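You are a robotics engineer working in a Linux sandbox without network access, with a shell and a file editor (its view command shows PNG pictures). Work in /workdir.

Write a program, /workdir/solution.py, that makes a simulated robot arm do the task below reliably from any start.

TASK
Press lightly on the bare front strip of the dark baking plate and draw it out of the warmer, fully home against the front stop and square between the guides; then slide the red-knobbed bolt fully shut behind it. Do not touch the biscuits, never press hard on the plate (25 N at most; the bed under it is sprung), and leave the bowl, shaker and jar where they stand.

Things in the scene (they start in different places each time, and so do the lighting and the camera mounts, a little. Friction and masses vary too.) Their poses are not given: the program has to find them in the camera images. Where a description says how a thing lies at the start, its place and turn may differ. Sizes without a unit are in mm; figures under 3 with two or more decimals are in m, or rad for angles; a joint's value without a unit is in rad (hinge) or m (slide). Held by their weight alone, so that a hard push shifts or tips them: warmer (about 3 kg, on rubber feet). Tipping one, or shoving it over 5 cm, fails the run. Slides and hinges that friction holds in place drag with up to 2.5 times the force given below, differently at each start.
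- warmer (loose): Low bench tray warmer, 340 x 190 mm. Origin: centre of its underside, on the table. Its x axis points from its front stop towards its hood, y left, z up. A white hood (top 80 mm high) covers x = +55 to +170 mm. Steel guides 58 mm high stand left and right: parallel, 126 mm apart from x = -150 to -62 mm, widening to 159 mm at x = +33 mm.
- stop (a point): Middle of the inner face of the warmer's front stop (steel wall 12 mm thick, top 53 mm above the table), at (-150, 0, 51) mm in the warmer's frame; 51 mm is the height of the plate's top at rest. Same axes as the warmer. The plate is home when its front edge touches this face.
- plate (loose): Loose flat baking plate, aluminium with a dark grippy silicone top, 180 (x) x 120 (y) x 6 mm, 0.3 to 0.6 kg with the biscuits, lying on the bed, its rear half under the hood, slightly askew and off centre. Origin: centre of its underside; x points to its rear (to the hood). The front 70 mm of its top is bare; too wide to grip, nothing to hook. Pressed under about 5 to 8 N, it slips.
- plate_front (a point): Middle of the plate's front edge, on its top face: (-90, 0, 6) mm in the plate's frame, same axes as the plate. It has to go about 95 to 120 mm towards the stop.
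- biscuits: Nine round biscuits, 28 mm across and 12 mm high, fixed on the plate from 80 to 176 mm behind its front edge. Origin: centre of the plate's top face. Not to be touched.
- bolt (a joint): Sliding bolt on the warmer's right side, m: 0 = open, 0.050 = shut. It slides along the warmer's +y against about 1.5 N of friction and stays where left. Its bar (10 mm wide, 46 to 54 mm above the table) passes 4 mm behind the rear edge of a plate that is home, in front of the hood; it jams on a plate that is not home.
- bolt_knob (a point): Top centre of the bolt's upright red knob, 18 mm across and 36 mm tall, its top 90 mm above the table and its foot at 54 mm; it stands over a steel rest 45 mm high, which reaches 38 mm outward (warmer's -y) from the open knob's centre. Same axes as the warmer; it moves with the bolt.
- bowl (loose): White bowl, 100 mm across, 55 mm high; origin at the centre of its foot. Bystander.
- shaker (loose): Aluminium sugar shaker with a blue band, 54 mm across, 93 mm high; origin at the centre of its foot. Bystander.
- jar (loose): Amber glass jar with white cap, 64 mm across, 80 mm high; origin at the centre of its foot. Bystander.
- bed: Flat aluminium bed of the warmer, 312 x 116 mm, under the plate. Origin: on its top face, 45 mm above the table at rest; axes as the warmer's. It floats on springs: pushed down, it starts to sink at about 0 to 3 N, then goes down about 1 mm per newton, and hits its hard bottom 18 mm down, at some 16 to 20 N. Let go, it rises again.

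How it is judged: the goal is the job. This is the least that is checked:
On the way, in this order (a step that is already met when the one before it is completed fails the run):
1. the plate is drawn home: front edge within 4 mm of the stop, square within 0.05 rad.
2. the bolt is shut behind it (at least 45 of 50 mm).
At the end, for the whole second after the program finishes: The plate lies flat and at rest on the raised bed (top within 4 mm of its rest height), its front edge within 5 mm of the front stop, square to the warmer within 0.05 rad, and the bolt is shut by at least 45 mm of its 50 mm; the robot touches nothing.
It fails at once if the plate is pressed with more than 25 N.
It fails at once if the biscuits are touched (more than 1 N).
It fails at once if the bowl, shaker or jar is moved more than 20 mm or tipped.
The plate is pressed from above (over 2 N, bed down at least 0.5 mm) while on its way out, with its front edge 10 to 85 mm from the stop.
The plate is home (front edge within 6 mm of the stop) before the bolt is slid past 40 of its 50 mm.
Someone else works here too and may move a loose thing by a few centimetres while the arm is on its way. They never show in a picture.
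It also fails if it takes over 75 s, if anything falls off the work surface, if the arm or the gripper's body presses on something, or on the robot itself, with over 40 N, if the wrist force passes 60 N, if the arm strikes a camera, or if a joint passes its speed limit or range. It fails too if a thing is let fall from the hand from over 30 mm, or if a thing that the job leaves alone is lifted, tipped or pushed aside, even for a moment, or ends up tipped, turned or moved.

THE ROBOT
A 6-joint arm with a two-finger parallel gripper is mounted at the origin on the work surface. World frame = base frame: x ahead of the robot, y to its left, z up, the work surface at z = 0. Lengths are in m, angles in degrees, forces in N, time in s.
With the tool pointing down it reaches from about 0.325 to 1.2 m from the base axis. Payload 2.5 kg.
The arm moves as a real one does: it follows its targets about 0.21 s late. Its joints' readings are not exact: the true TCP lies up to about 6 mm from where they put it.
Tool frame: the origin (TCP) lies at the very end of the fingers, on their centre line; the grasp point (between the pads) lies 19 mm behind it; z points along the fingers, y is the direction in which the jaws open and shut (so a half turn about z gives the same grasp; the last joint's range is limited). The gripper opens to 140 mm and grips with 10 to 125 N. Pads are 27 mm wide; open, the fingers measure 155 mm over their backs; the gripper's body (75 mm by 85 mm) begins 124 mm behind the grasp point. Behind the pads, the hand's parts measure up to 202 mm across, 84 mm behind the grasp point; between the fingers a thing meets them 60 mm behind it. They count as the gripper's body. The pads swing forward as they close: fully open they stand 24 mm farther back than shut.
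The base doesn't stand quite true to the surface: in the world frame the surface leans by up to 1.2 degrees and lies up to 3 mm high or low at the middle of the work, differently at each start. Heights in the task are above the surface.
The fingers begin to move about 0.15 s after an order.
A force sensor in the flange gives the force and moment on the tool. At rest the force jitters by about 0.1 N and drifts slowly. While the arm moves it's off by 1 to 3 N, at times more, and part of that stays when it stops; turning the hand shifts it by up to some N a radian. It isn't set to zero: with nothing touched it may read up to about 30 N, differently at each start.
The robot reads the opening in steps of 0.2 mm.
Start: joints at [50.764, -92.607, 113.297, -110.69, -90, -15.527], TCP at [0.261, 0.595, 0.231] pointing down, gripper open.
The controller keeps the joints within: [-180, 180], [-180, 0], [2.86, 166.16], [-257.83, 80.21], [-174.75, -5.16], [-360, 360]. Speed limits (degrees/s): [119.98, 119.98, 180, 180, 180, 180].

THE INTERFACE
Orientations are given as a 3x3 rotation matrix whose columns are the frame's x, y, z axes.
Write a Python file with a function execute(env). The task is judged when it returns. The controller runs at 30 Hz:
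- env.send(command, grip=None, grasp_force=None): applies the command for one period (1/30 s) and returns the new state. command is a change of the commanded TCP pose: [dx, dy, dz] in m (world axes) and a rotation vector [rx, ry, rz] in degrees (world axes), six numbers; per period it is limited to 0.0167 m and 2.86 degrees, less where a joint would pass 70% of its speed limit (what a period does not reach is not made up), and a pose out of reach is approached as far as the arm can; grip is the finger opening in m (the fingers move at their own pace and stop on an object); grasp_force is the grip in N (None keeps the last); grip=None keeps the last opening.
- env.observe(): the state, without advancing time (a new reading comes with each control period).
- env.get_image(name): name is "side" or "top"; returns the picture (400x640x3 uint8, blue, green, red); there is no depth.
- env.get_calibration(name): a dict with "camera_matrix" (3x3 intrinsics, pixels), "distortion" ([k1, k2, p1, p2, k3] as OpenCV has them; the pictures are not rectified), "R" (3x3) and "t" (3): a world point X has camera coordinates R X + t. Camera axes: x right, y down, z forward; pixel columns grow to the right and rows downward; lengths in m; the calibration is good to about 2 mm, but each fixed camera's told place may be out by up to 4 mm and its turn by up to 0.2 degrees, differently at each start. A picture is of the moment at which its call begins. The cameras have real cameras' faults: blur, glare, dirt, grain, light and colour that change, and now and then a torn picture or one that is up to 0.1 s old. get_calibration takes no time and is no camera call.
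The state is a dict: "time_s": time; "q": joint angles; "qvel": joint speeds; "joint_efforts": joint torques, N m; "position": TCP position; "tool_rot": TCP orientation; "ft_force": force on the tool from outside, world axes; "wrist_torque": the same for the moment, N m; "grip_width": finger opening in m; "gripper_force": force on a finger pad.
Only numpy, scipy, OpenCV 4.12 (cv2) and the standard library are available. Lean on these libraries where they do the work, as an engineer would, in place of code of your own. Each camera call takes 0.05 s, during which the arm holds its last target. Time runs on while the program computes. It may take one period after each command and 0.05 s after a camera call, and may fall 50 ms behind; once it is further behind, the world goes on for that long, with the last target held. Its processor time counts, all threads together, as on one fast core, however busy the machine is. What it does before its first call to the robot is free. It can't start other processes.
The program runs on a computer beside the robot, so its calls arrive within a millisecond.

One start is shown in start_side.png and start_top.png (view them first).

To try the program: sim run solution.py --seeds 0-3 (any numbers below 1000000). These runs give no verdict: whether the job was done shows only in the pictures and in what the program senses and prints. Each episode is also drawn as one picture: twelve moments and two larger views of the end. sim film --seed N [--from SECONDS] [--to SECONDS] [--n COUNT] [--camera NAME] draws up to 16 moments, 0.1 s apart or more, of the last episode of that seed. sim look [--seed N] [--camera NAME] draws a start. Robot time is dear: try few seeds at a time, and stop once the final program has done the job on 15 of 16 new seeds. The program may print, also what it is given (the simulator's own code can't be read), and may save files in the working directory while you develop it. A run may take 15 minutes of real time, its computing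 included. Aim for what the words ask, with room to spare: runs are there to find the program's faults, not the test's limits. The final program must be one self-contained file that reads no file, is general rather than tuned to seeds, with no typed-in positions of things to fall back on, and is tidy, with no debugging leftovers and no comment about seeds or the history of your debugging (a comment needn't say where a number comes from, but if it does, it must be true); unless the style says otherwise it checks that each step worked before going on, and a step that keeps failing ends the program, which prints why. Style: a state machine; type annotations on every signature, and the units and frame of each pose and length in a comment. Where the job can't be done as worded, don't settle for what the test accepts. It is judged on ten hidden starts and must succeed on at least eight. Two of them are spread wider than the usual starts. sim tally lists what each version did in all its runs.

View /workdir/start_side.png

View /workdir/start_top.png

```bash
cd /workdir; ls -la; sim --help; nproc; python3 -c "import cv2,scipy,numpy,sys;print(cv2.__version__,scipy.__version__,numpy.__version__,sys.version)"
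```

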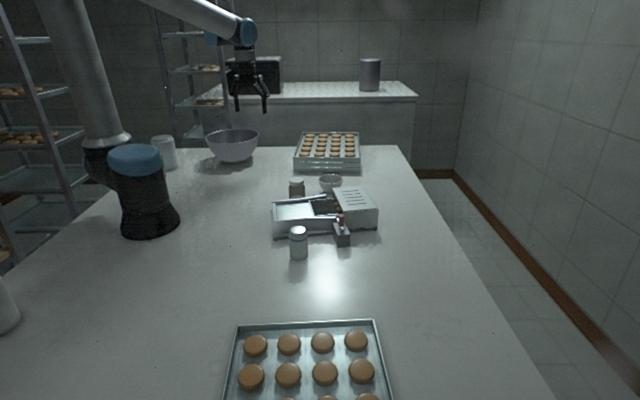

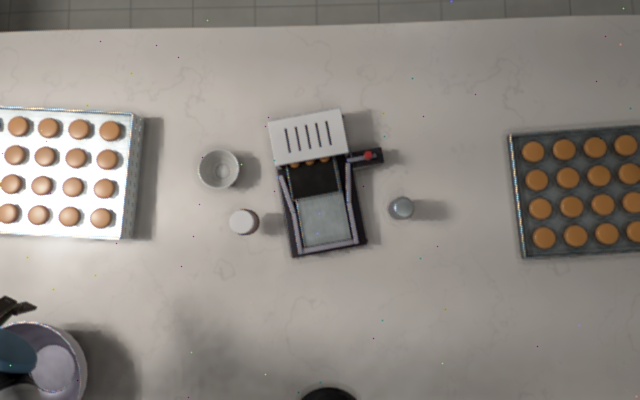

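```text
total 536
drwxr-xr-x  3 agent agent   4096 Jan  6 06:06 .
drwxr-xr-x 23 root  root    4096 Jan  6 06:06 ..
drwxr-xr-x  2 agent agent   4096 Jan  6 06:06 pics
-rw-r--r--  1 agent agent 298540 Jan  1  1970 start_side.png
-rw-r--r--  1 agent agent 233741 Jan  1  1970 start_top.png
usage: sim [-h] {run,look,film,tally} ...

positional arguments:
  {run,look,film,tally}

options:
  -h, --help            show this help message and exit
4
4.12.0 1.16.1 2.3.5 3.13.15 (main, Aug  5 2026, 12:25:43) [GCC 15.3.0]
```

```bash
cd /workdir; sim run --help; sim look --help; sim film --help; ls pics; sim look --seed 1; python3 -c "
import cv2
a=cv2.imread('start_top.png')[90:280,230:420];b=cv2.imread('start_side.png')[150:280,250:400]
cv2.imwrite('pics/z.png',cv2.hconcat([cv2.resize(a,(900,900),interpolation=cv2.INTER_CUBIC),cv2.resize(b,(1038,900),interpolation=cv2.INTER_CUBIC)]))"
```

View /workdir/pics/z.png

```text
usage: sim run [-h] [--seeds SEEDS] [--film] program

positional arguments:
  program

options:
  -h, --help     show this help message and exit
  --seeds SEEDS
  --film
usage: sim look [-h] [--seed SEED] [--camera CAMERA]

options:
  -h, --help       show this help message and exit
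  --seed SEED
  --camera CAMERA
usage: sim film [-h] [--seed SEED] [--from START] [--to STOP] [--n N]
                [--camera CAMERA]

options:
  -h, --help       show this help message and exit
  --seed SEED
  --from START
  --to STOP
  --n N
  --camera CAMERA
picture: /workdir/pics/look_1.png
```

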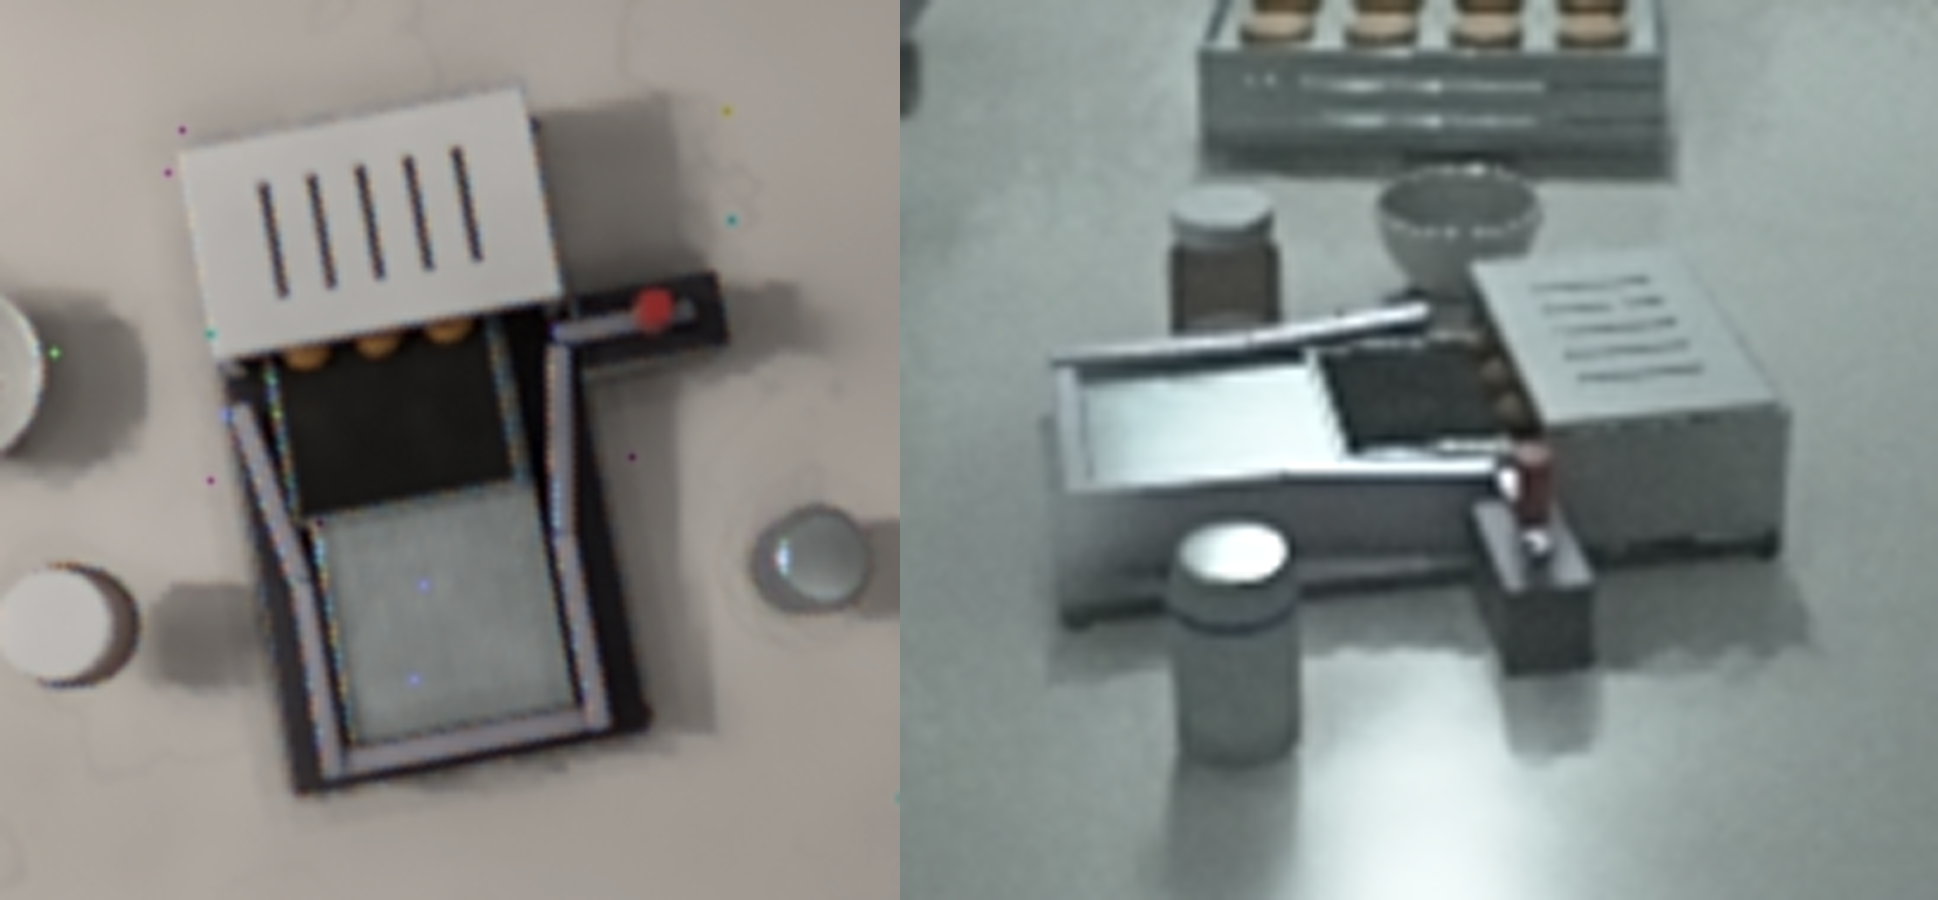

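```bash
cd /workdir; mkdir -p data; cat > grab.py <<'E'
import numpy as np, pickle, time
def execute(env):
    d={'cal':{n:env.get_calibration(n) for n in('top','side')},'s':env.observe()}
    d['top']=[env.get_image('top') for _ in range(5)]
    d['side']=[env.get_image('side') for _ in range(5)]
    print(d['cal'],d['s'])
    pickle.dump(d,open('/workdir/data/g_%d.pkl'%time.time_ns(),'wb'))
E
time sim run grab.py --seeds 0-3; ls data pics; sim look --seed 5 --camera top; python3 -c "
import cv2,glob
for f in glob.glob('pics/*'):print(f,cv2.imread(f).shape)"
```

View /workdir/pics/look_1.png

```text
seed 0: ran (1.8 s)
  peaks (forces smoothed over 0.04 s; joint_speed as a share of its limit): {'wrist_N': 0.03, 'joint_speed': 0.0}
  printed:
    {'top': {'camera_matrix': array([[478.3,   0. , 323.5],
           [  0. , 478.3, 172.7],
           [  0. ,   0. ,   1. ]]), 'distortion': array([ 0.16, -0.22,  0.  ,  0.  ,  0.  ]), 'R': array([[ 0.01247015, -0.99985943, -0.01120741],
           [-0.9935173 , -0.01112292, -0.11313554],
           [ 0.11299497,  0.01254557, -0.99351635]]), 't': array([-0.02861647,  0.59070039,  1.1721493 ])}, 'side': {'camera_matrix': array([[363.35555556,   0.        , 319.5       ],
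           [  0.        , 363.35555556, 199.5       ],
           [  0.        ,   0.        ,   1.        ]]), 'distortion': array([-0.05,  0.06,  0.  ,  0.  ,  0.  ]), 'R': array([[ 0.99984284, -0.01286179, -0.01220158],
           [-0.01664966, -0.44478676, -0.89548173],
           [ 0.0060904 ,  0.89554414, -0.444931  ]]), 't': array([-0.58776463,  0.07368702,  1.20835572])}} {'time_s': 0.0, 'q': array([  50.7636783 ,  -92.60736731,  113.29740063, -110.6895718 ,
            -90.0002584 ,  -15.52814913]), 'qvel': array([ 0.09156537, -0.05567332, -0.19742159, -0.0852321 , -0.16411348,
            0.00650397]), 'joint_efforts': array([-1.35355056e-02, -4.10882962e+01, -4.46044632e+01, -4.27809880e+00,
           -3.18747459e-02,  8.13339256e-03]), 'position': array([0.2613684 , 0.59514221, 0.23120719]), 'tool_rot': array([[ 4.02078381e-01,  9.15605251e-01, -1.60187336e-06],
           [ 9.15605251e-01, -4.02078381e-01, -9.09164968e-06],
           [-8.96844083e-06,  2.18887212e-06, -1.00000000e+00]]), 'ft_force': array([  6.62970966,  12.20620602, -20.41119643]), 'wrist_torque': array([ 0.28951724, -0.37384587, -0.1284415 ]), 'gripper_force': 0.0, 'grip_width': 0.14012}
seed 1: ran (1.8 s)
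  peaks (forces smoothed over 0.04 s; joint_speed as a share of its limit): {'wrist_N': 0.03, 'joint_speed': 0.0}
  printed:
    {'top': {'camera_matrix': array([[478.3,   0. , 323.5],
           [  0. , 478.3, 172.7],
           [  0. ,   0. ,   1. ]]), 'distortion': array([ 0.16, -0.22,  0.  ,  0.  ,  0.  ]), 'R': array([[ 0.01464175, -0.99950179,  0.02796053],
           [-0.99482738, -0.01737305, -0.10008326],
           [ 0.10051916, -0.02635051, -0.99458612]]), 't': array([-0.04270523,  0.59525505,  1.15931277])}, 'side': {'camera_matrix': array([[363.35555556,   0.        , 319.5       ],
           [  0.        , 363.35555556, 199.5       ],
           [  0.        ,   0.        ,   1.        ]]), 'distortion': array([-0.05,  0.06,  0.  ,  0.  ,  0.  ]), 'R': array([[ 0.99950376,  0.02144609, -0.02307151],
           [-0.01123134, -0.44166266, -0.89711089],
           [-0.02942935,  0.89692484, -0.44120262]]), 't': array([-0.57096906,  0.08195956,  1.22681307])}} {'time_s': 0.0, 'q': array([  50.76414366,  -92.60694545,  113.29674981, -110.69003722,
            -90.00013104,  -15.52692893]), 'qvel': array([-0.0300028 ,  0.03567074, -0.14987378, -0.0210164 ,  0.23139074,
            0.1475502 ]), 'joint_efforts': array([-8.74110511e-01, -3.95322478e+01, -4.49350352e+01, -4.32041345e+00,
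           -2.09808943e-02,  1.89679093e-02]), 'position': array([0.26136907, 0.59515234, 0.23121099]), 'tool_rot': array([[ 4.02090444e-01,  9.15599954e-01,  4.34193568e-06],
           [ 9.15599954e-01, -4.02090444e-01,  1.70118979e-06],
           [ 3.30346014e-06,  3.29144395e-06, -1.00000000e+00]]), 'ft_force': array([  1.6695963 , -12.01876147,  -5.27361595]), 'wrist_torque': array([-0.11702596,  0.05570434, -0.14777568]), 'gripper_force': 0.0, 'grip_width': 0.14012}
seed 2: ran (1.8 s)
  peaks (forces smoothed over 0.04 s; joint_speed as a share of its limit): {'wrist_N': 0.03, 'joint_speed': 0.0}
  printed:
    {'top': {'camera_matrix': array([[478.3,   0. , 323.5],
           [  0. , 478.3, 172.7],
           [  0. ,   0. ,   1. ]]), 'distortion': array([ 0.16, -0.22,  0.  ,  0.  ,  0.  ]), 'R': array([[ 0.00277761, -0.99902688, -0.04401801],
           [-0.99358661,  0.00221868, -0.1130519 ],
           [ 0.11303955,  0.04404972, -0.99261356]]), 't': array([0.00442514, 0.58195633, 1.15210459])}, 'side': {'camera_matrix': array([[363.35555556,   0.        , 319.5       ],
           [  0.        , 363.35555556, 199.5       ],
           [  0.        ,   0.        ,   1.        ]]), 'distortion': array([-0.05,  0.06,  0.  ,  0.  ,  0.  ]), 'R': array([[ 0.99962349,  0.00740425,  0.0264209 ],
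           [ 0.02706083, -0.42529892, -0.9046483 ],
           [ 0.00453854,  0.90502265, -0.42533916]]), 't': array([-0.58776548,  0.07434284,  1.20130335])}} {'time_s': 0.0, 'q': array([  50.76476325,  -92.60692747,  113.2970468 , -110.68961084,
            -90.00062952,  -15.52654783]), 'qvel': array([-0.07360762, -0.07590228,  0.11957609,  0.02748782,  0.09882887,
           -0.14723326]), 'joint_efforts': array([ 1.89941951e-01, -4.14996177e+01, -4.45225693e+01, -4.26752922e+00,
           -2.73092824e-02, -1.46566512e-02]), 'position': array([0.26136153, 0.59514886, 0.23120651]), 'tool_rot': array([[ 4.02086632e-01,  9.15601627e-01,  2.89682009e-06],
           [ 9.15601627e-01, -4.02086632e-01, -1.38234215e-05],
           [-1.14919746e-05,  8.21054618e-06, -1.00000000e+00]]), 'ft_force': array([ -0.50047914,  -4.26563591, -17.61805851]), 'wrist_torque': array([ 0.16785448,  0.23130796, -0.05928959]), 'gripper_force': 0.0, 'grip_width': 0.14012}
seed 3: ran (1.8 s)
  peaks (forces smoothed over 0.04 s; joint_speed as a share of its limit): {'wrist_N': 0.04, 'joint_speed': 0.0}
  printed:
    {'top': {'camera_matrix': array([[478.3,   0. , 323.5],
           [  0. , 478.3, 172.7],
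           [  0. ,   0. ,   1. ]]), 'distortion': array([ 0.16, -0.22,  0.  ,  0.  ,  0.  ]), 'R': array([[ 0.01501107, -0.99982038, -0.01157028],
           [-0.9955952 , -0.0138746 , -0.09272376],
           [ 0.09254658,  0.0129112 , -0.99562464]]), 't': array([-0.03412152,  0.56907588,  1.1923273 ])}, 'side': {'camera_matrix': array([[363.35555556,   0.        , 319.5       ],
           [  0.        , 363.35555556, 199.5       ],
           [  0.        ,   0.        ,   1.        ]]), 'distortion': array([-0.05,  0.06,  0.  ,  0.  ,  0.  ]), 'R': array([[ 0.99918362,  0.02546492,  0.03136304],
           [ 0.03942437, -0.44509701, -0.89461409],
           [-0.00882168,  0.89512021, -0.44573758]]), 't': array([-0.5784069 ,  0.03865562,  1.20316054])}} {'time_s': 0.0, 'q': array([  50.76431183,  -92.6070121 ,  113.29659535, -110.68968318,
            -89.99950191,  -15.52716844]), 'qvel': array([-0.08898887,  0.09131359, -0.01176641,  0.13894182, -0.06917894,
           -0.08445929]), 'joint_efforts': array([ 1.03714287e+00, -4.18468721e+01, -4.44533676e+01, -4.23496429e+00,
            2.46371195e-02, -2.94838331e-03]), 'position': array([0.26136377, 0.59515502, 0.23121274]), 'tool_rot': array([[ 4.02083929e-01,  9.15602815e-01, -5.63033855e-06],
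           [ 9.15602815e-01, -4.02083929e-01,  6.84952797e-06],
           [ 4.00757844e-06, -7.90923894e-06, -1.00000000e+00]]), 'ft_force': array([5.87760584, 0.24066599, 1.06512915]), 'wrist_torque': array([ 0.00213178, -0.07882644, -0.03212957]), 'gripper_force': 0.0, 'grip_width': 0.14012}
4 run
data:
g_1799215651312613067.pkl
g_1799215652989950997.pkl
g_1799215653223973283.pkl
g_1799215653571233533.pkl

pics:
look_1.png
z.png
picture: /workdir/pics/look_2.png
pics/z.png (900, 1938, 3)
pics/look_1.png (400, 640, 3)
pics/look_2.png (400, 640, 3)

real	0m18.619s
user	0m0.060s
sys	0m0.016s
```

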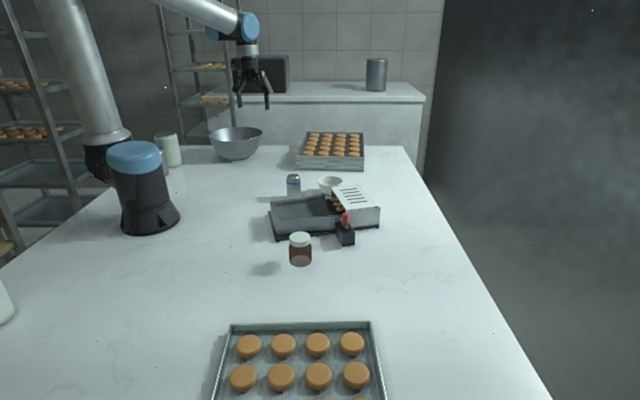

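```bash
cd /workdir; for s in $(seq 10 33); do f=$(sim look --seed $s --camera top | sed 's/picture: //'); mv $f data/top_$s.png; done; python3 -c "
import cv2,numpy as np
im=[cv2.imread('data/top_%d.png'%s)[40:340,160:480] for s in range(10,34)]
cv2.imwrite('pics/z.png',np.vstack([np.hstack(im[i*6:i*6+6]) for i in range(4)]))
import glob,pickle
im=[]
for f in sorted(glob.glob('data/g_*')):
  d=pickle.load(open(f,'rb')); im.append(np.hstack([d['top'][0],d['side'][0]]))
cv2.imwrite('pics/z2.png',np.vstack(im))"
```

View /workdir/pics/z.png

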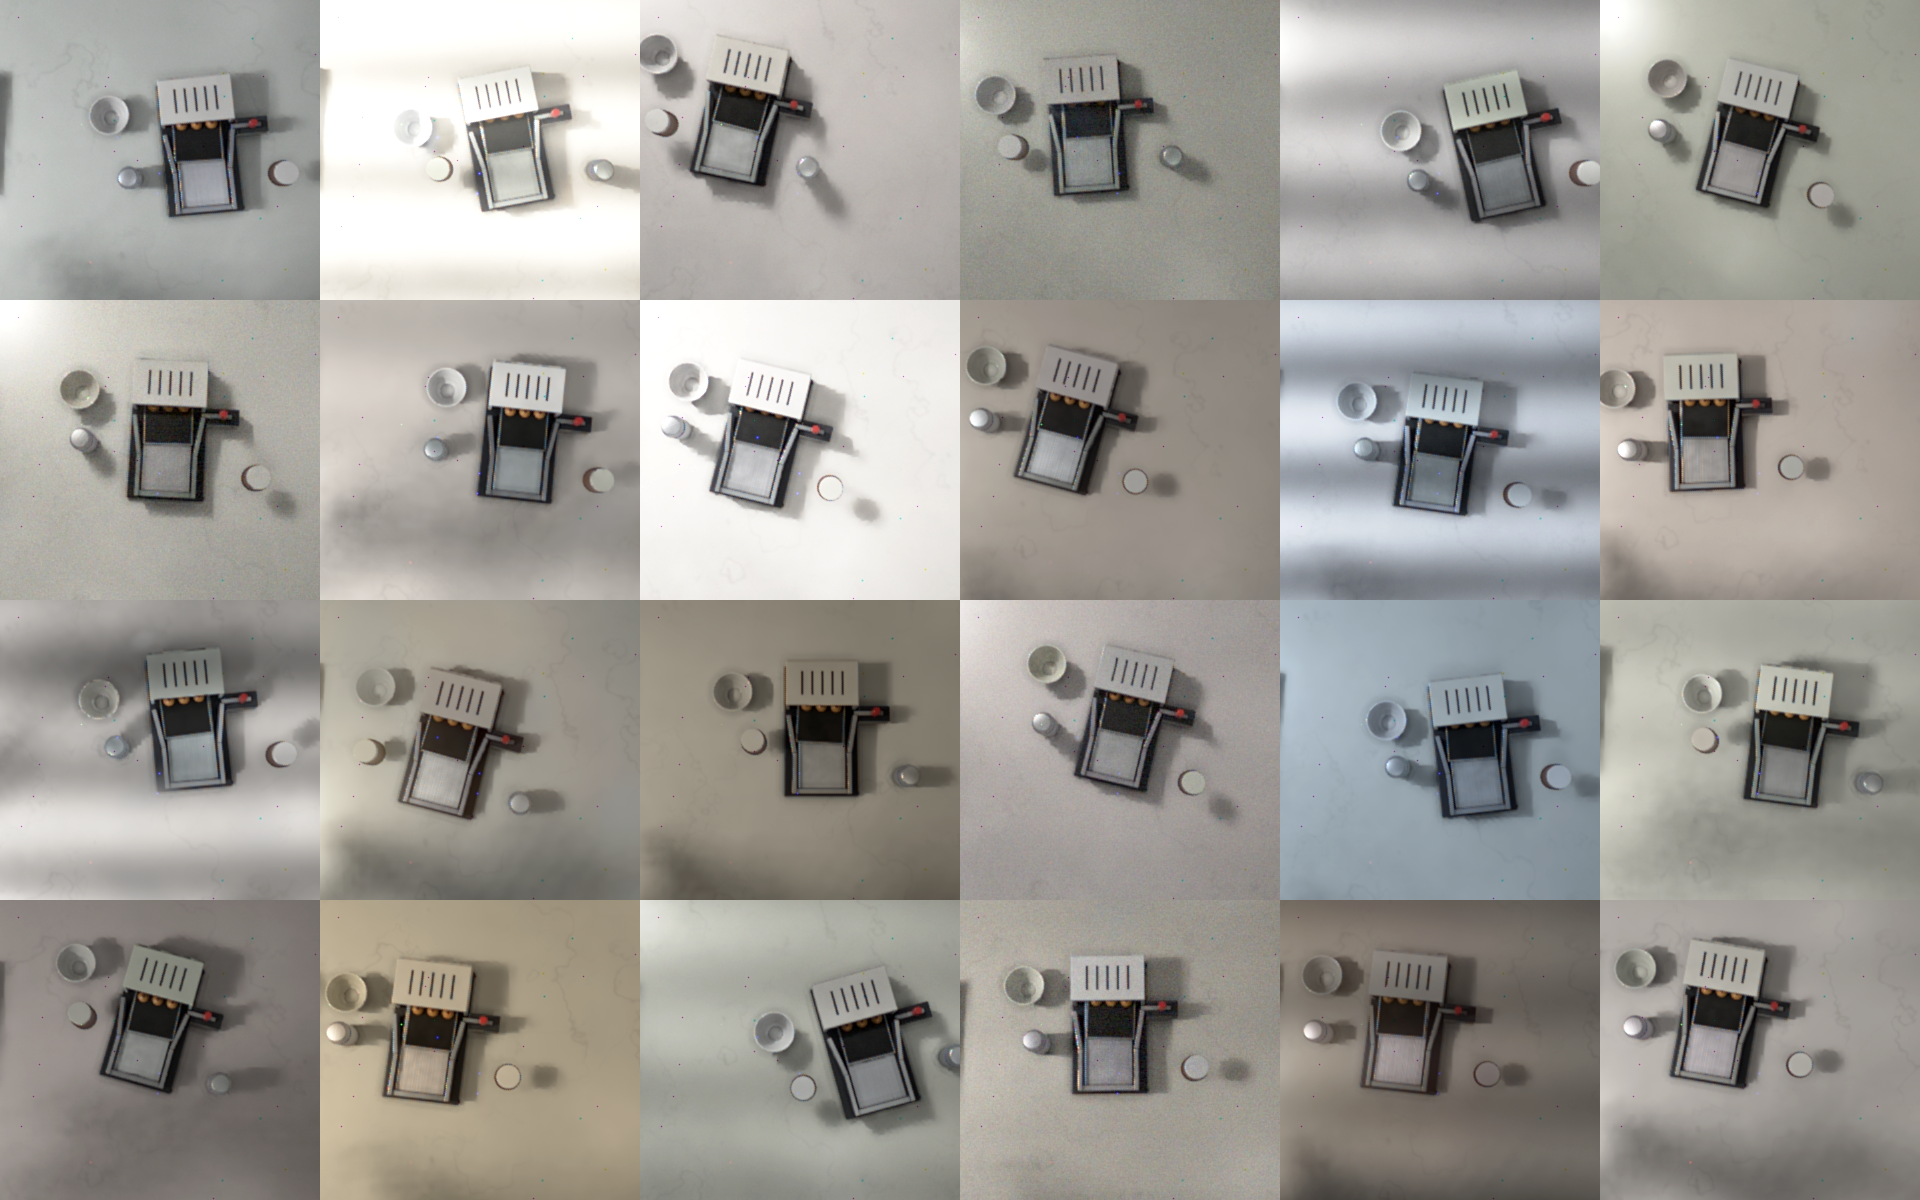

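```bash
cd /workdir; cat > t1.py <<'E'
import cv2,numpy as np,glob,pickle
from scipy.optimize import minimize
def proj(c,P):
    return cv2.projectPoints(P.reshape(-1,3).astype(float),cv2.Rodrigues(c['R'])[0],c['t'],c['camera_matrix'],c['distortion'])[0].reshape(P.shape[:-1]+(2,)).astype(np.float32)
def rect(im,c,p,z,xs,ys):
    X,Y=np.meshgrid(xs,ys,indexing='ij');cs,sn=np.cos(p[2]),np.sin(p[2])
    P=np.stack([p[0]+cs*X-sn*Y,p[1]+sn*X+cs*Y,X*0+z],-1);m=proj(c,P)
    return cv2.remap(im,m,None,cv2.INTER_CUBIC)
if __name__=='__main__':
  out=[]
  for f in sorted(glob.glob('data/g_*')):
    d=pickle.load(open(f,'rb'));im=np.median(d['top'],0).astype(np.uint8);c=d['cal']['top']
    r=rect(im,c,(0,0,0),.08,np.arange(.85,.35,-.001),np.arange(.25,-.25,-.001)); out.append(cv2.resize(r,None,fx=1.8,fy=1.8))
    print(-c['R'].T@c['t'],-d['cal']['side']['R'].T@d['cal']['side']['t'])
  cv2.imwrite('pics/z.png',np.vstack([np.hstack(out[:2]),np.hstack(out[2:])]))
E
python3 t1.py
```

View /workdir/pics/z.png

```text
[ 0.47626816 -0.00179408  1.21380552] [ 0.60771054 -1.05191559  0.60162683]
[ 0.4567356  -0.04161407  1.23948251] [ 0.58702462 -1.04503873  0.58901632]
[ 0.45478093 -0.03674742  1.23105799] [ 0.58153976 -1.05692058  0.59644864]
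[ 0.44797834 -0.04762023  1.2095807 ] [ 0.58008024 -1.05123686  0.59374477]
```

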